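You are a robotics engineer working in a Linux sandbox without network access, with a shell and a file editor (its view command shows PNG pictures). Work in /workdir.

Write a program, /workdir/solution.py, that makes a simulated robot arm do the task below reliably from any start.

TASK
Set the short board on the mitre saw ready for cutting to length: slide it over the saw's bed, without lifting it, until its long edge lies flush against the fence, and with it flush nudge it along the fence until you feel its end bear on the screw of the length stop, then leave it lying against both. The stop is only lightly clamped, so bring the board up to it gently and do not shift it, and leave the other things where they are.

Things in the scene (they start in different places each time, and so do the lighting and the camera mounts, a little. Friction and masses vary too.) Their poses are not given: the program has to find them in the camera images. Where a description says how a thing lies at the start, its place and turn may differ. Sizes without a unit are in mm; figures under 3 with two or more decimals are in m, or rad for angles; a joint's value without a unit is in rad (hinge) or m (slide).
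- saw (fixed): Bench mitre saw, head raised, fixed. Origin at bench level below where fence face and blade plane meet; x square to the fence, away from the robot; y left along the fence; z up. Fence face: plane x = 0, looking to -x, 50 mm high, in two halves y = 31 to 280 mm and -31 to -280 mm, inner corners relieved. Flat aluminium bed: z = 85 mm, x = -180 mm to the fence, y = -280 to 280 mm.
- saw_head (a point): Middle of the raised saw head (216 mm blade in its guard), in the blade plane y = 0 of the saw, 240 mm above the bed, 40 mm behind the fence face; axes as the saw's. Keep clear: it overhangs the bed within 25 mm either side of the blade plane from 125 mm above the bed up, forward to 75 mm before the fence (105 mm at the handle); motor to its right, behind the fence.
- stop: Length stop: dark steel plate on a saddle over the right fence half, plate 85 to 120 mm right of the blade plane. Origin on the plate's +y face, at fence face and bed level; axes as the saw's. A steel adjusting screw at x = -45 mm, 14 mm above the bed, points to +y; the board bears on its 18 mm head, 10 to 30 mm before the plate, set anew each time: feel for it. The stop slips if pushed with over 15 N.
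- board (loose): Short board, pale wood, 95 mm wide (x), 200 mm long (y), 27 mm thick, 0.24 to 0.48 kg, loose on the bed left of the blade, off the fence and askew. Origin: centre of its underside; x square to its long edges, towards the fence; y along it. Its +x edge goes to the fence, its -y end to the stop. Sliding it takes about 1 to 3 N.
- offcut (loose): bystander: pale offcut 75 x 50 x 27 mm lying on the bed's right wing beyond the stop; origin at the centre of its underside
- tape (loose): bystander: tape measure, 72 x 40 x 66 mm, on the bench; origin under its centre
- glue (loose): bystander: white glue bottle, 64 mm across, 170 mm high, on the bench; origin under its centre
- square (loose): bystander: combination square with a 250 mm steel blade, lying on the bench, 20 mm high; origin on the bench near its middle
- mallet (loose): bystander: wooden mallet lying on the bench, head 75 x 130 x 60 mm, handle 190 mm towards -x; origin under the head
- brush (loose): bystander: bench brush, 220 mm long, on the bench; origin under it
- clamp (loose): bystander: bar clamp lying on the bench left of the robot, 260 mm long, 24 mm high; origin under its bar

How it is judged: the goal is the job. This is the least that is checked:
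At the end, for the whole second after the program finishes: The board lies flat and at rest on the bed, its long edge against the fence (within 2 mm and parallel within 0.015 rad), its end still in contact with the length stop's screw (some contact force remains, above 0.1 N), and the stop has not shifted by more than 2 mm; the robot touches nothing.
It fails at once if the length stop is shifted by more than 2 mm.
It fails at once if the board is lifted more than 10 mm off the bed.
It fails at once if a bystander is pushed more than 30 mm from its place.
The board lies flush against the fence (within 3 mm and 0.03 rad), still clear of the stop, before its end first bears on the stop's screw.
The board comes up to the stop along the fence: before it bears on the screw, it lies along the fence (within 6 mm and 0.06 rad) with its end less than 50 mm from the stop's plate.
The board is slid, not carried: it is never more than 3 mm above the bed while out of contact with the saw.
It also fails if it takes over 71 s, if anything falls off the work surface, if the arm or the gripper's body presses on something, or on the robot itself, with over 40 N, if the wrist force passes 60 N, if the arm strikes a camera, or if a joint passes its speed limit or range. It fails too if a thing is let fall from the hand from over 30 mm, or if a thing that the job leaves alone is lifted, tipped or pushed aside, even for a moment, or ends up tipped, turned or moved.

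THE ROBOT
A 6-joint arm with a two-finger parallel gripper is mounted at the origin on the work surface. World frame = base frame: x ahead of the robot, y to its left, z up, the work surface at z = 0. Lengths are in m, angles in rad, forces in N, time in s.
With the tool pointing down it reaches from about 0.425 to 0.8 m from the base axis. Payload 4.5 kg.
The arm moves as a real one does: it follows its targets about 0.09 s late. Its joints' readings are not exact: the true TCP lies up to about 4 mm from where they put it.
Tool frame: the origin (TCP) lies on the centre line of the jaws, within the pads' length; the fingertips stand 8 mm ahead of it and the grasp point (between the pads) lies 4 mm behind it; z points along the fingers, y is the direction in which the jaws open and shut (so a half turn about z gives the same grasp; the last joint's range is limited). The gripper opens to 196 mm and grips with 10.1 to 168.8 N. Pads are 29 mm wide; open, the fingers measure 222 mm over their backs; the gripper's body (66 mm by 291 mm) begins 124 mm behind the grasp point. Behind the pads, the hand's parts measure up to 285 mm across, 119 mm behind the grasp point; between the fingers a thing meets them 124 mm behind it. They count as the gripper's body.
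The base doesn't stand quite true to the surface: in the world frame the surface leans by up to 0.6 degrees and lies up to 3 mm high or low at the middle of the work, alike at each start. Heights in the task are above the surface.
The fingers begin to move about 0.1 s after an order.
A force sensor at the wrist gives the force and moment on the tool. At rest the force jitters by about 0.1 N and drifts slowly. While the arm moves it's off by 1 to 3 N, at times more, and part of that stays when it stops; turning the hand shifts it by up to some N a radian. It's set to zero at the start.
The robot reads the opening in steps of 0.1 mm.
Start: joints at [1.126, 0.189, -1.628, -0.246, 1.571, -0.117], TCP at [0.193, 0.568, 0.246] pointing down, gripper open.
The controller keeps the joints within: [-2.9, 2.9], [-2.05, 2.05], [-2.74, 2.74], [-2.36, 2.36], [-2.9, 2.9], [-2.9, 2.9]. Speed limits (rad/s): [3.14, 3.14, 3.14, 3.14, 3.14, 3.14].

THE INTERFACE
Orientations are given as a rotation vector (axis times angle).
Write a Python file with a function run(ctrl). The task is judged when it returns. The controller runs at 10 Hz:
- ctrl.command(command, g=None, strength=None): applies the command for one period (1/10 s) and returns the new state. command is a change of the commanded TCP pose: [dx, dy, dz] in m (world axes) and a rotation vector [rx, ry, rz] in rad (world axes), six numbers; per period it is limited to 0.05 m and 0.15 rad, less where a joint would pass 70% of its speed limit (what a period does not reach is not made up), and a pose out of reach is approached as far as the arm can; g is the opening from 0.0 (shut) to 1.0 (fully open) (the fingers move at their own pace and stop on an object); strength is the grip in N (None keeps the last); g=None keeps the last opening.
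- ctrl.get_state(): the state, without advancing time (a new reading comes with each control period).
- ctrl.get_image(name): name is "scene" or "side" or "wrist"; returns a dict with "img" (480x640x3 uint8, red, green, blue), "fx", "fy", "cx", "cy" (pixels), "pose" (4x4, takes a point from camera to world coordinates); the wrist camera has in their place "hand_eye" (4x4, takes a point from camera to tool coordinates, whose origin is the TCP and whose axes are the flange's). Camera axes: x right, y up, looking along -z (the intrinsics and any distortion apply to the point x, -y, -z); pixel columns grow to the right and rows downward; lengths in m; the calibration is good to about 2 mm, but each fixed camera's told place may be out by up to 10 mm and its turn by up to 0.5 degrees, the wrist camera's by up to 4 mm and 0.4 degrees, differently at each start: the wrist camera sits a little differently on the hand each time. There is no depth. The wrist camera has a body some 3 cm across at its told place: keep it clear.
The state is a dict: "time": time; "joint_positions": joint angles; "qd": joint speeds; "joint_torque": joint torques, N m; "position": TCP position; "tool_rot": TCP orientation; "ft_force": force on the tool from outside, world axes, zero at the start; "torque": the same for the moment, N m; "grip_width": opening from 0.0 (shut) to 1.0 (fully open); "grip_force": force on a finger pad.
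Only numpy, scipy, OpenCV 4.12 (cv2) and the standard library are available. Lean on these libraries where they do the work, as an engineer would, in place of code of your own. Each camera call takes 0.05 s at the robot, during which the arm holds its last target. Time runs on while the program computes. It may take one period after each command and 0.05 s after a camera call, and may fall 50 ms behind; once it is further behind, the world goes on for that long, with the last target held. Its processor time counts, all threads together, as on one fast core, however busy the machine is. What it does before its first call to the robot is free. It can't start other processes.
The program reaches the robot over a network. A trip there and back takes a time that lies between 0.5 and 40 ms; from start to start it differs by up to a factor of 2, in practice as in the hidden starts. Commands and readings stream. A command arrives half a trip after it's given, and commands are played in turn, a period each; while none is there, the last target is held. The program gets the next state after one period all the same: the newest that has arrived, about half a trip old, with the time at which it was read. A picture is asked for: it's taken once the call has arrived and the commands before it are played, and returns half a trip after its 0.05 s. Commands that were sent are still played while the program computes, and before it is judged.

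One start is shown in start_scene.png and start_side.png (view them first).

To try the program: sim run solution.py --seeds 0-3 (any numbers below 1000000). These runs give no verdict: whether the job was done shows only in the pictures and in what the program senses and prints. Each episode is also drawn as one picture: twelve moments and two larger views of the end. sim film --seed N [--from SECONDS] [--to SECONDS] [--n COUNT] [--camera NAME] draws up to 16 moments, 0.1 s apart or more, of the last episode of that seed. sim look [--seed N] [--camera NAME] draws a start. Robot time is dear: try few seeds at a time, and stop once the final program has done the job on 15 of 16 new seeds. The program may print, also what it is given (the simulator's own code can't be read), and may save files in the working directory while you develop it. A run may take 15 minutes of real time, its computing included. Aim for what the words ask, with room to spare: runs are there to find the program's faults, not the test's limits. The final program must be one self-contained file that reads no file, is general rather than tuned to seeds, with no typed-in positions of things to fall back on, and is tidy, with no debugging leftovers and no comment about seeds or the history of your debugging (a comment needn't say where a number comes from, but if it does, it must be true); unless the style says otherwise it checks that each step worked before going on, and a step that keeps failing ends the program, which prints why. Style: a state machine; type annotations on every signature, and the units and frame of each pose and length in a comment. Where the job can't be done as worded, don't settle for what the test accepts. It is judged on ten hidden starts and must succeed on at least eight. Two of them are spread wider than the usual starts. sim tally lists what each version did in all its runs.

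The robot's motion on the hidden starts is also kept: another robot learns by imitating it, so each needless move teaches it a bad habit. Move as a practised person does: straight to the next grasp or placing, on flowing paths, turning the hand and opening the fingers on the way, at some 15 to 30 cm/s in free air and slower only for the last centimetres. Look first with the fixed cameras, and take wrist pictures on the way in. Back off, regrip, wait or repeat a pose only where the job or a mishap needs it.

View /workdir/start_scene.png

View /workdir/start_side.png

```bash
cd /workdir; ls -la; sim --help; sim run --help; sim look --help; sim film --help; nproc; python3 -V
```

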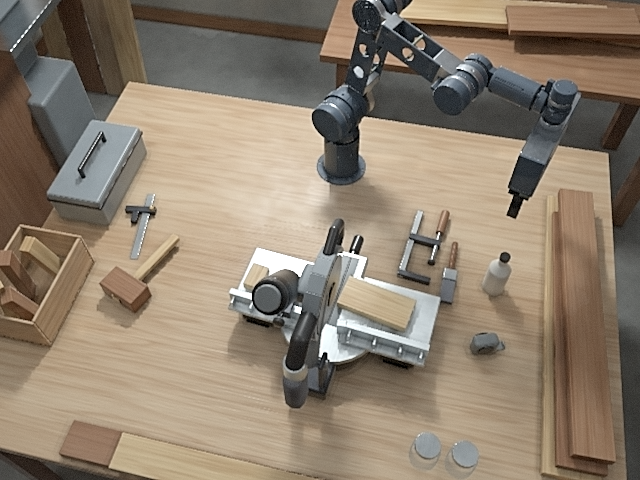

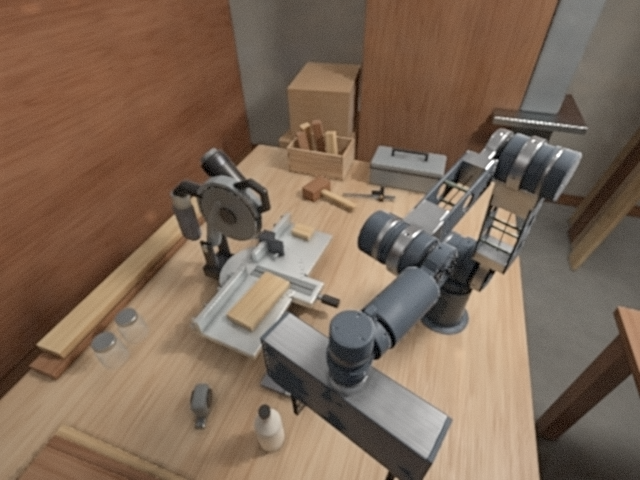

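```text
total 916
drwxr-xr-x  3 agent agent   4096 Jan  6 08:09 .
drwxr-xr-x 23 root  root    4096 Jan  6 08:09 ..
drwxr-xr-x  2 agent agent   4096 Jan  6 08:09 pics
-rw-r--r--  1 agent agent 470017 Jan  1  1970 start_scene.png
-rw-r--r--  1 agent agent 450705 Jan  1  1970 start_side.png
usage: sim [-h] {run,look,film,tally} ...

positional arguments:
  {run,look,film,tally}

options:
  -h, --help            show this help message and exit
usage: sim run [-h] [--seeds SEEDS] [--film] program

positional arguments:
  program

options:
  -h, --help     show this help message and exit
  --seeds SEEDS
  --film
usage: sim look [-h] [--seed SEED] [--camera CAMERA]

options:
  -h, --help       show this help message and exit
  --seed SEED
  --camera CAMERA
usage: sim film [-h] [--seed SEED] [--from START] [--to STOP] [--n N]
                [--camera CAMERA]

options:
  -h, --help       show this help message and exit
  --seed SEED
  --from START
  --to STOP
  --n N
  --camera CAMERA
4
Python 3.13.15
```

```bash
cd /workdir; for s in 1 2 3 4; do for c in scene side; do sim look --seed $s --camera $c; done; done; sim look --seed 1 --camera wrist; ls pics; python3 -c "import cv2,scipy,numpy;print(cv2.__version__)"; python3 -c "import matplotlib"
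```

```text
picture: /workdir/pics/look_1.png
picture: /workdir/pics/look_2.png
picture: /workdir/pics/look_3.png
picture: /workdir/pics/look_4.png
picture: /workdir/pics/look_5.png
picture: /workdir/pics/look_6.png
picture: /workdir/pics/look_7.png
picture: /workdir/pics/look_8.png
picture: /workdir/pics/look_9.png
look_1.png
look_2.png
look_3.png
look_4.png
look_5.png
look_6.png
look_7.png
look_8.png
look_9.png
4.12.0
Traceback (most recent call last):
  File "<string>", line 1, in <module>
    import matplotlib
ModuleNotFoundError: No module named 'matplotlib'
```

```bash
cd /workdir; mkdir -p data; cat > cap.py <<'E'
import numpy as np, pickle, time
def run(ctrl):
    d={n:ctrl.get_image(n) for n in ("scene","side","wrist")}
    d['state']=ctrl.get_state()
    k=int(abs(d['scene']['pose'][0,3])*1e6)
    import glob
    k=len(glob.glob('data/cap*.pkl'))
    pickle.dump(d,open(f'data/cap{k}.pkl','wb'))
    print(k)
    if k<2:
      np.set_printoptions(precision=4,suppress=True)
      for n in d: print(n,{a:b for a,b in d[n].items() if a!='img'})
E
sim run cap.py --seeds 0-7; ls data; sim tally
```

View /workdir/pics/look_9.png

```text
seed 0: ran (1.53 s)
  peaks (forces smoothed over 0.04 s; joint_speed as a share of its limit): {'wrist_N': 0.03, 'joint_speed': 0.0}
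  printed:
    3
seed 1: ran (1.52 s)
  peaks (forces smoothed over 0.04 s; joint_speed as a share of its limit): {'wrist_N': 0.03, 'joint_speed': 0.0}
  printed:
    2
seed 2: ran (1.53 s)
  peaks (forces smoothed over 0.04 s; joint_speed as a share of its limit): {'wrist_N': 0.03, 'joint_speed': 0.0}
  printed:
    1
    scene {'fx': 623.1658439222429, 'fy': 623.1658439222429, 'cx': 312.18936269524096, 'cy': 234.04286205222516, 'pose': array([[-0.2497, -0.7938,  0.5546,  1.4219],
           [ 0.9683, -0.2008,  0.1486,  0.2579],
           [-0.0065,  0.5741,  0.8187,  1.6231],
           [ 0.    ,  0.    ,  0.    ,  1.    ]])}
    side {'fx': 356.44368439612083, 'fy': 356.44368439612083, 'cx': 322.81940361724025, 'cy': 235.69415322621987, 'pose': array([[-0.9375,  0.2266, -0.2642,  0.1453],
           [-0.3481, -0.6174,  0.7055,  0.8398],
           [-0.0033,  0.7533,  0.6577,  0.9888],
           [ 0.    ,  0.    ,  0.    ,  1.    ]])}
    wrist {'fx': 463.8263224770052, 'fy': 463.8263224770052, 'cx': 313.0024751813853, 'cy': 233.00206452995002, 'hand_eye': array([[-0.0003,  0.9788,  0.2049,  0.0751],
           [ 1.    ,  0.0006, -0.0013, -0.0063],
           [-0.0014,  0.2049, -0.9788, -0.2369],
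           [ 0.    ,  0.    ,  0.    ,  1.    ]])}
    state {'time': 0.225, 'joint_positions': array([ 1.126 ,  0.1893, -1.628 , -0.2456,  1.5708, -0.117 ]), 'qd': array([-0.0012,  0.0013,  0.0003, -0.0051,  0.0019, -0.0016]), 'joint_torque': array([  0.0353, -37.48  ,  31.3543,  -8.2033,   0.0039,  -0.0002]), 'position': array([0.1931, 0.5679, 0.2461]), 'tool_rot': array([ 2.5538,  1.829 , -0.0013]), 'ft_force': array([-0.1305, -0.0167, -0.0667]), 'torque': array([-0.0018, -0.0057,  0.0049]), 'grip_force': 0.0, 'grip_width': 1.0001984732824427}
seed 3: ran (1.57 s)
  peaks (forces smoothed over 0.04 s; joint_speed as a share of its limit): {'wrist_N': 0.03, 'joint_speed': 0.0}
  printed:
    0
    scene {'fx': 623.1658439222429, 'fy': 623.1658439222429, 'cx': 312.18936269524096, 'cy': 234.04286205222516, 'pose': array([[-0.2509, -0.7942,  0.5535,  1.4224],
           [ 0.968 , -0.2034,  0.1469,  0.2433],
           [-0.0041,  0.5726,  0.8198,  1.6246],
           [ 0.    ,  0.    ,  0.    ,  1.    ]])}
    side {'fx': 356.44368439612083, 'fy': 356.44368439612083, 'cx': 322.81940361724025, 'cy': 235.69415322621987, 'pose': array([[-0.942 ,  0.2148, -0.2581,  0.1277],
           [-0.3357, -0.5888,  0.7353,  0.8473],
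           [ 0.006 ,  0.7792,  0.6267,  0.954 ],
           [ 0.    ,  0.    ,  0.    ,  1.    ]])}
    wrist {'fx': 463.8263224770052, 'fy': 463.8263224770052, 'cx': 313.0024751813853, 'cy': 233.00206452995002, 'hand_eye': array([[-0.0003,  0.9788,  0.2049,  0.0751],
           [ 1.    ,  0.0006, -0.0013, -0.0063],
           [-0.0014,  0.2049, -0.9788, -0.2369],
           [ 0.    ,  0.    ,  0.    ,  1.    ]])}
    state {'time': 0.25, 'joint_positions': array([ 1.126 ,  0.1893, -1.628 , -0.2456,  1.5708, -0.117 ]), 'qd': array([ 0.0009,  0.0005,  0.    , -0.0025, -0.0007, -0.001 ]), 'joint_torque': array([  0.032 , -37.4807,  31.3624,  -8.2025,   0.0136,   0.0031]), 'position': array([0.1931, 0.5679, 0.2461]), 'tool_rot': array([ 2.5537,  1.829 , -0.0012]), 'ft_force': array([-0.0288, -0.0158, -0.092 ]), 'torque': array([ 0.0024, -0.0101, -0.0081]), 'grip_force': 0.0, 'grip_width': 1.0001984732824427}
seed 4: ran (1.52 s)
  peaks (forces smoothed over 0.04 s; joint_speed as a share of its limit): {'wrist_N': 0.03, 'joint_speed': 0.0}
  printed:
    4
seed 5: ran (1.52 s)
  peaks (forces smoothed over 0.04 s; joint_speed as a share of its limit): {'wrist_N': 0.03, 'joint_speed': 0.0}
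  printed:
    5
seed 6: ran (1.53 s)
  peaks (forces smoothed over 0.04 s; joint_speed as a share of its limit): {'wrist_N': 0.03, 'joint_speed': 0.0}
  printed:
    6
seed 7: ran (1.56 s)
  peaks (forces smoothed over 0.04 s; joint_speed as a share of its limit): {'wrist_N': 0.03, 'joint_speed': 0.0}
  printed:
    7
8 run
cap0.pkl
cap1.pkl
cap2.pkl
cap3.pkl
cap4.pkl
cap5.pkl
cap6.pkl
cap7.pkl
version 1, cap.py: 8 runs, on seeds 0-7; peak wrist force 0 N, highest fall 0 mm, largest shift of a thing to be left alone 0 mm
The program as it stands hasn't run.
```

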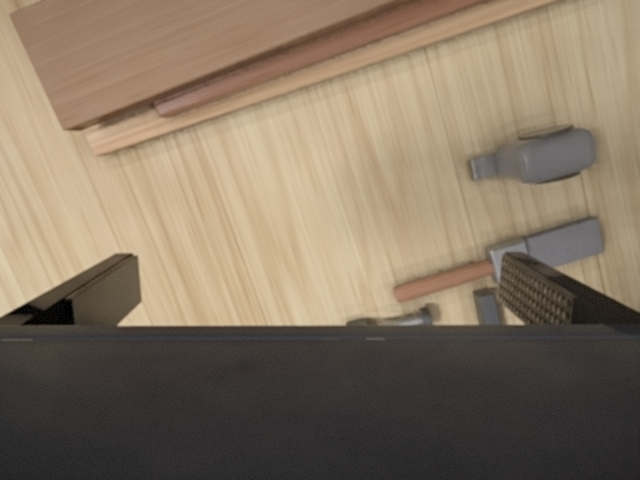

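```bash
cd /workdir; cat > m.py <<'E'
import pickle,cv2,numpy as np
D=[pickle.load(open(f'data/cap{k}.pkl','rb')) for k in range(8)]
for n,(x0,y0,w,h) in (('scene',(190,190,300,240)),('side',(130,140,300,240))):
  for p in range(2):
    t=[cv2.resize(d[n]['img'][y0:y0+h,x0:x0+w,::-1],None,fx=2.6,fy=2.6,interpolation=cv2.INTER_CUBIC) for d in D[4*p:4*p+4]]
    cv2.imwrite(f'data/{n}{p}.png',np.vstack([np.hstack(t[:2]),np.hstack(t[2:])]))
E
python3 m.py; ls pics
```

View /workdir/data/scene0.png

View /workdir/data/scene1.png

View /workdir/data/side0.png

View /workdir/data/side1.png

```text
look_1.png
look_2.png
look_3.png
look_4.png
look_5.png
look_6.png
look_7.png
look_8.png
look_9.png
```

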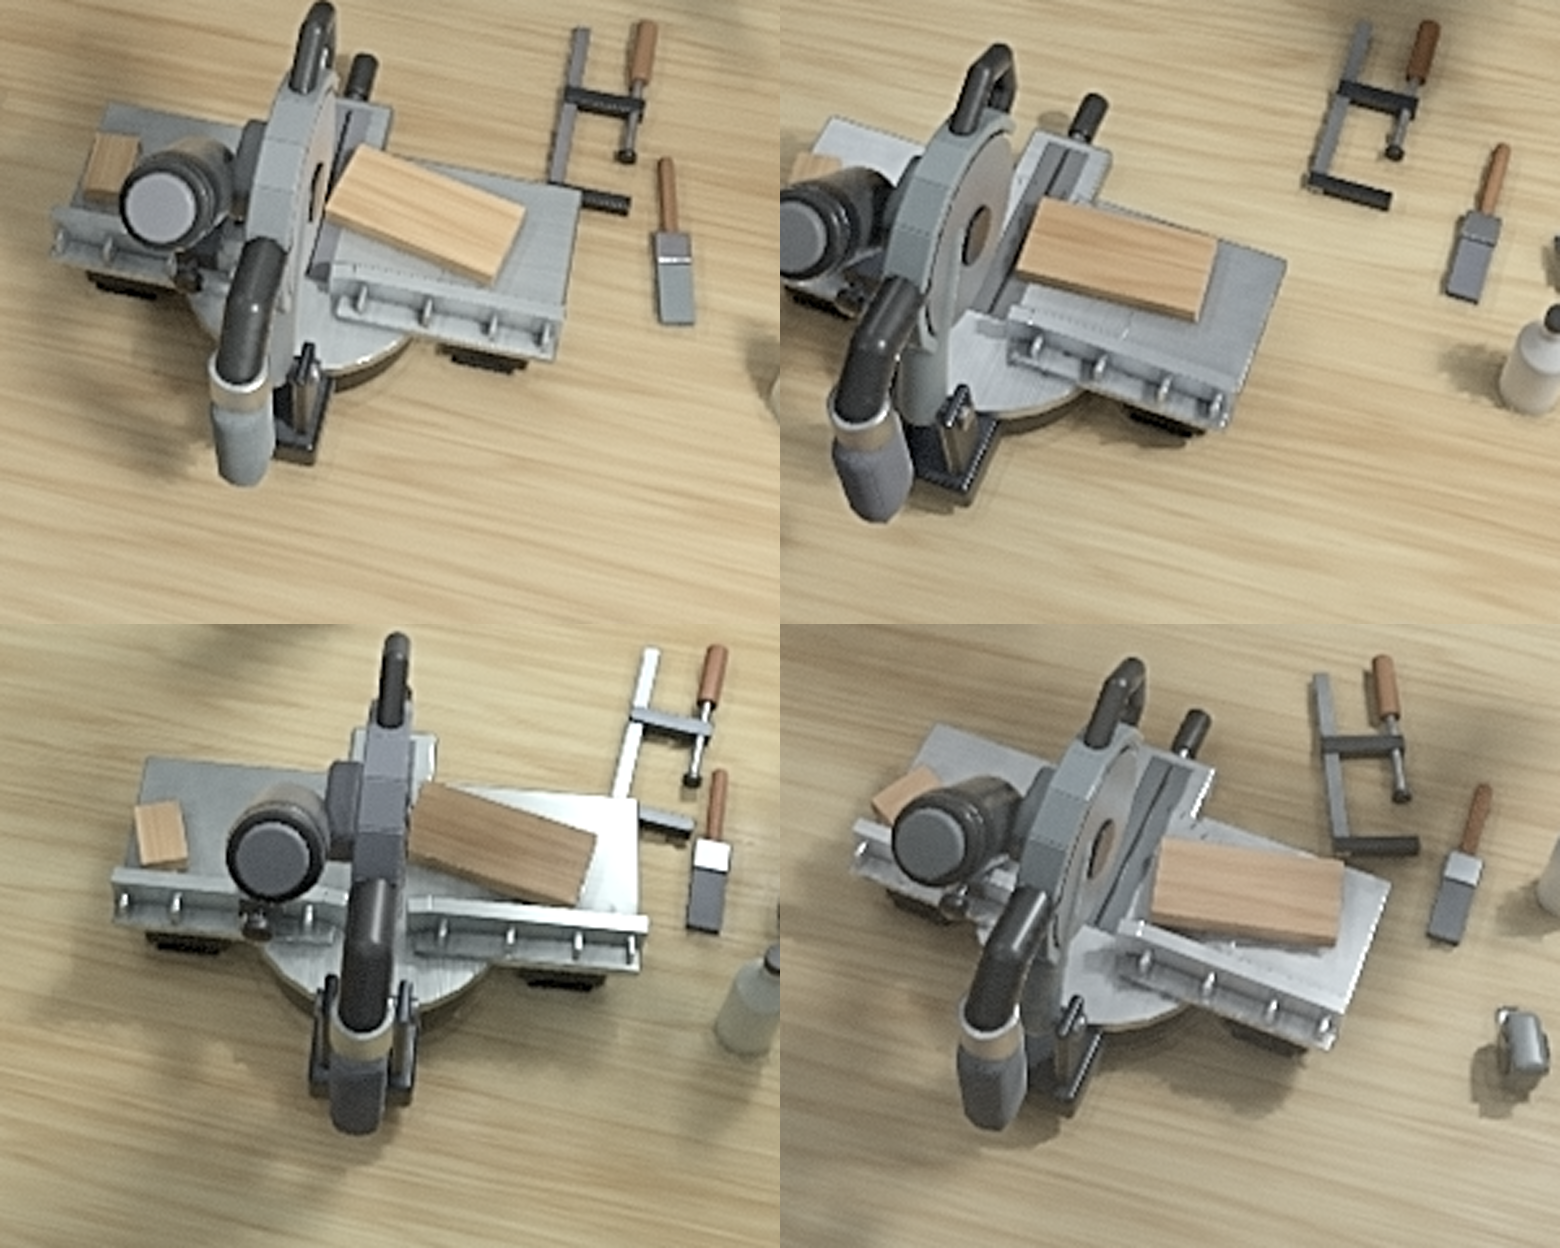

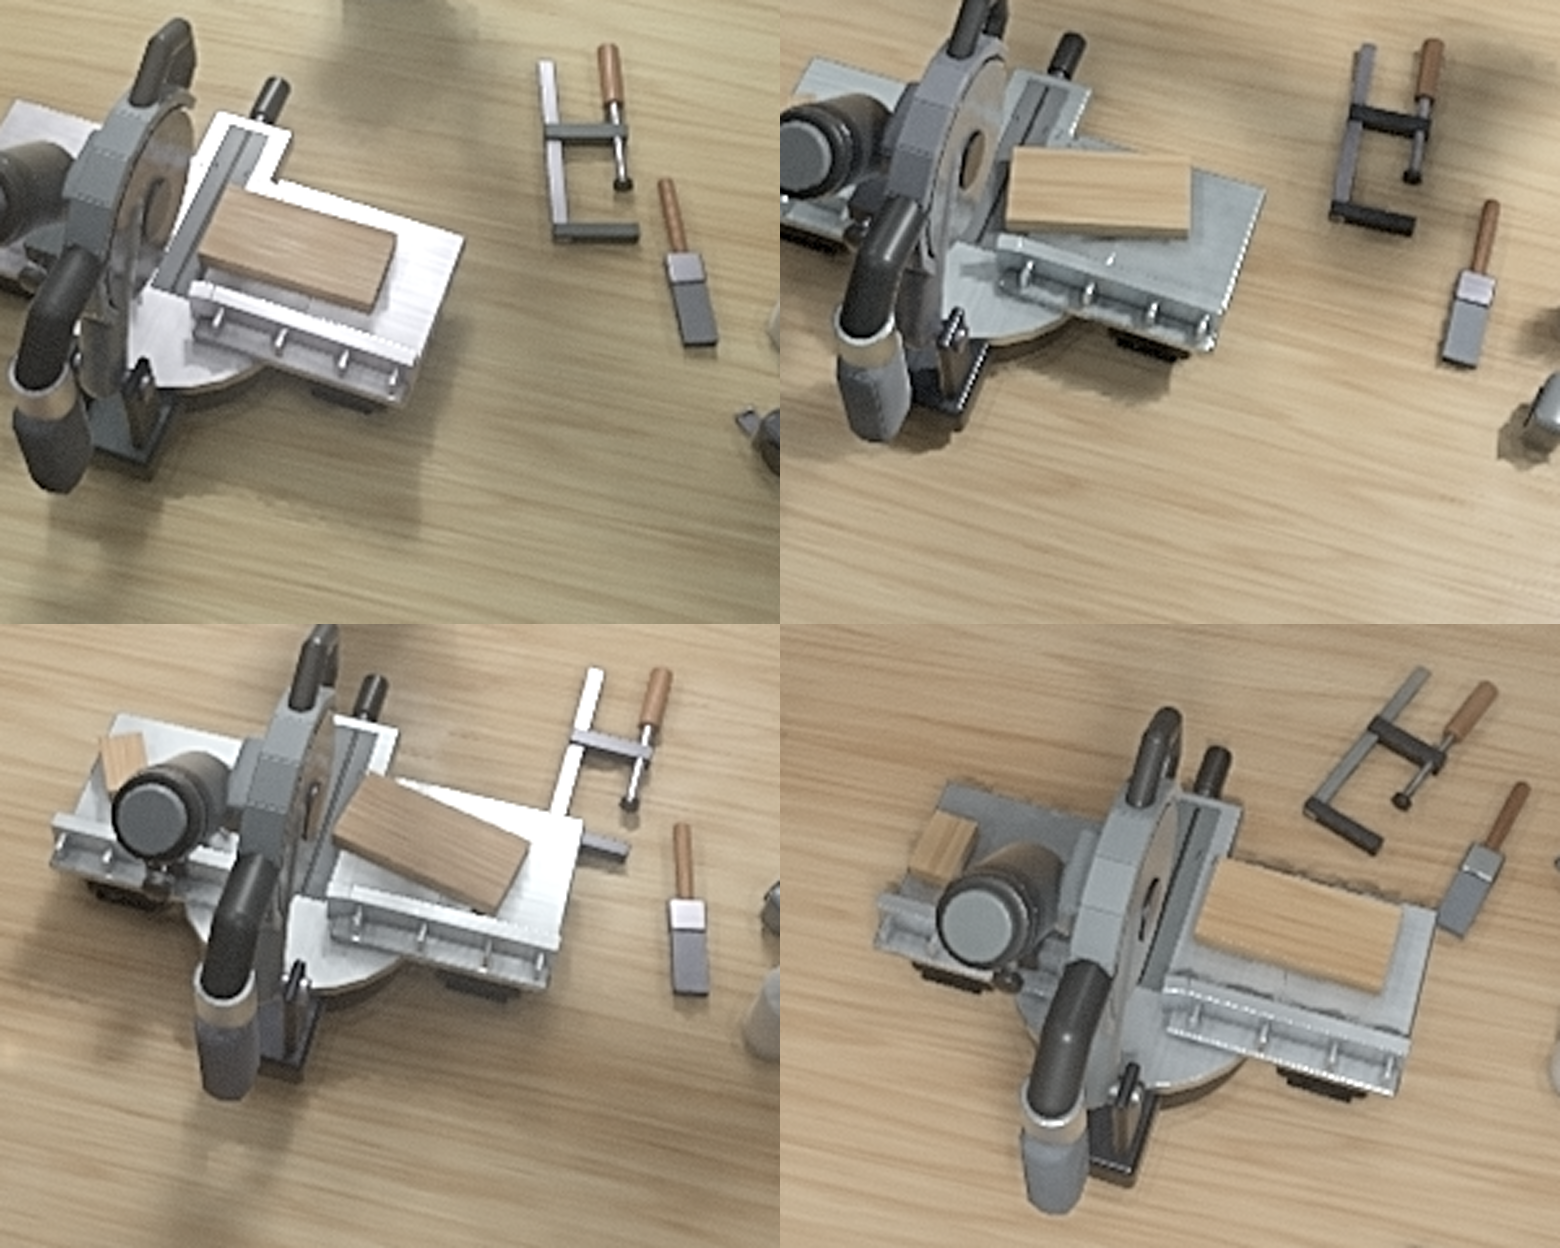

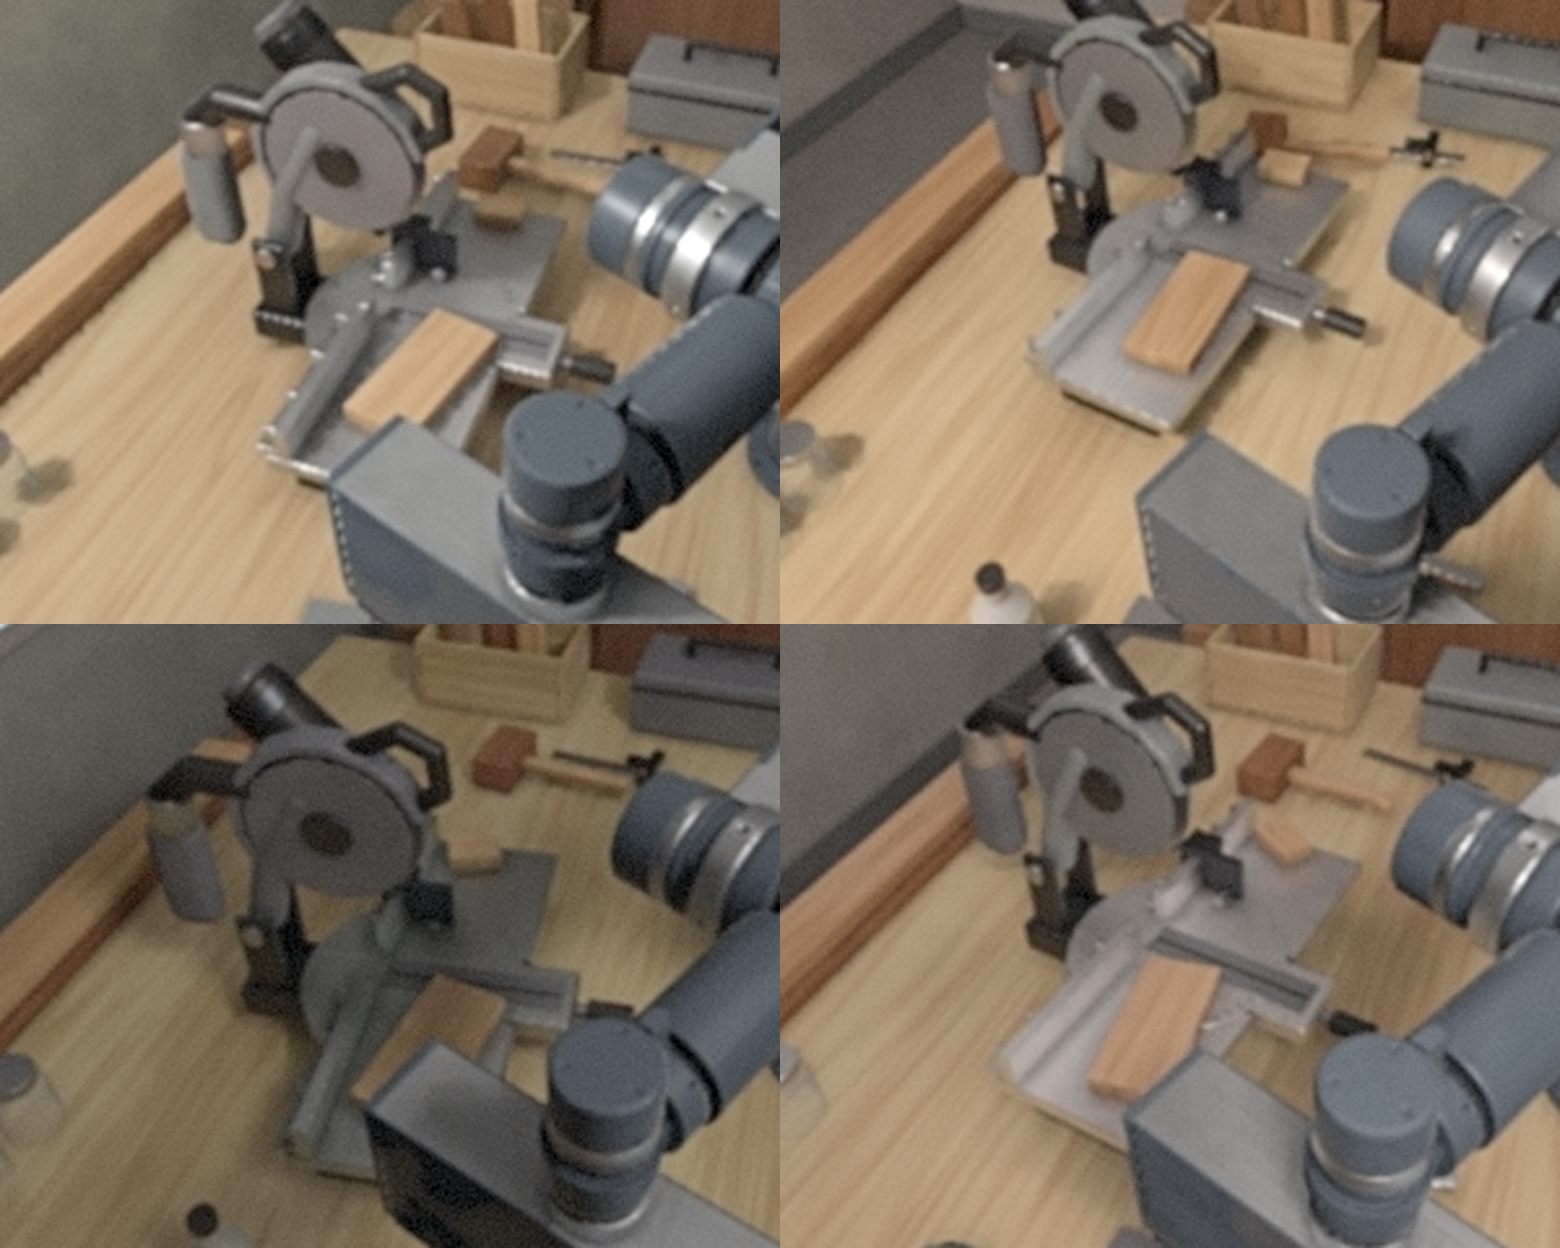

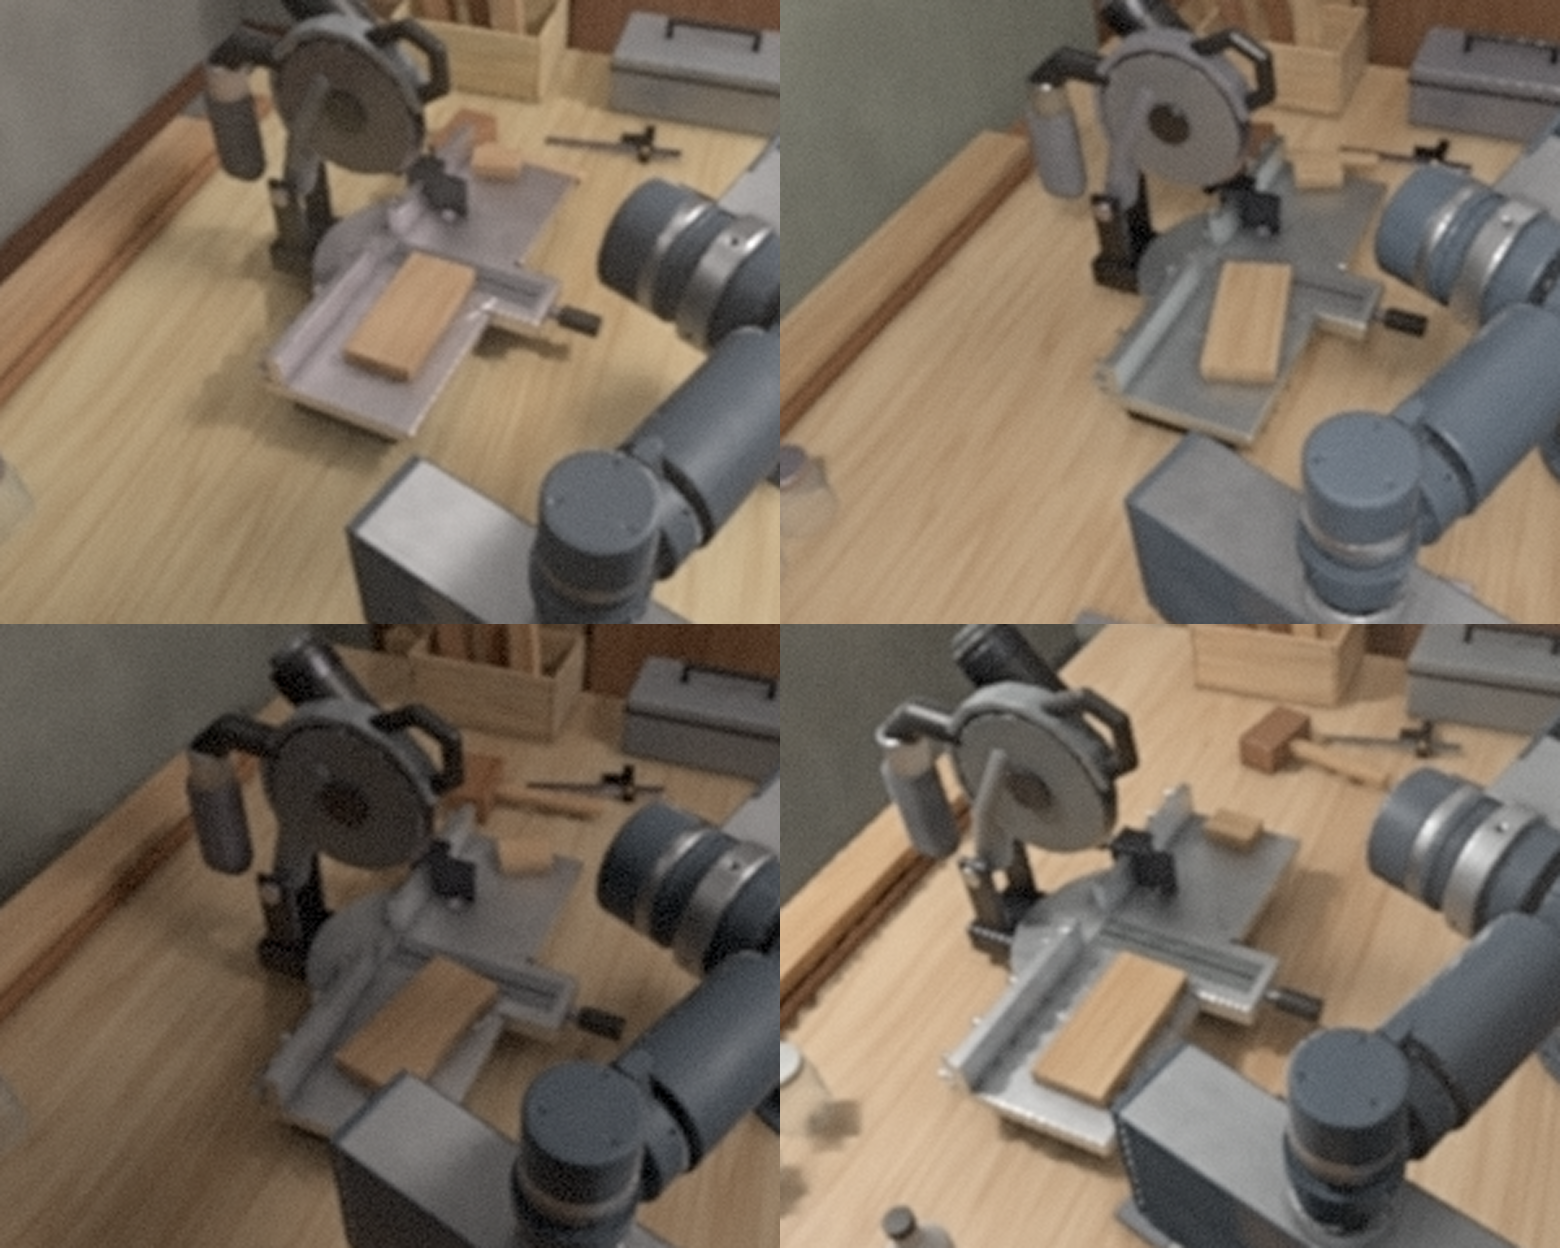

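```bash
cd /workdir; cat > m.py <<'E'
import pickle,cv2,numpy as np
D=[pickle.load(open(f'data/cap{k}.pkl','rb')) for k in range(8)]
def proj(c,P):
    T=np.linalg.inv(c['pose']);q=P@T[:3,:3].T+T[:3,3]
    return np.stack([c['cx']+c['fx']*q[...,0]/-q[...,2],c['cy']-c['fy']*q[...,1]/-q[...,2]],-1)
X,Y=np.meshgrid(np.arange(.3,.95,.002),np.arange(-.42,.42,.002),indexing='ij')
P=np.stack([X,Y,X*0+.085],-1)
o=[];o2=[]
for d in D:
    uv=proj(d['scene'],P).astype('f4')
    im=cv2.remap(d['scene']['img'],uv[...,0],uv[...,1],cv2.INTER_LINEAR)
    f=im.astype('f4');w=(f[...,0]-f[...,2])/(f[...,0]+f[...,2]+20)
    o.append(im[...,::-1]);o2.append(cv2.cvtColor(np.clip(w*700+60,0,255).astype('u1'),cv2.COLOR_GRAY2BGR))
cv2.imwrite('data/r.png',np.vstack([np.hstack(o[:4]),np.hstack(o2[:4]),np.hstack(o[4:]),np.hstack(o2[4:])]))
E
python3 m.py
```

View /workdir/data/r.png

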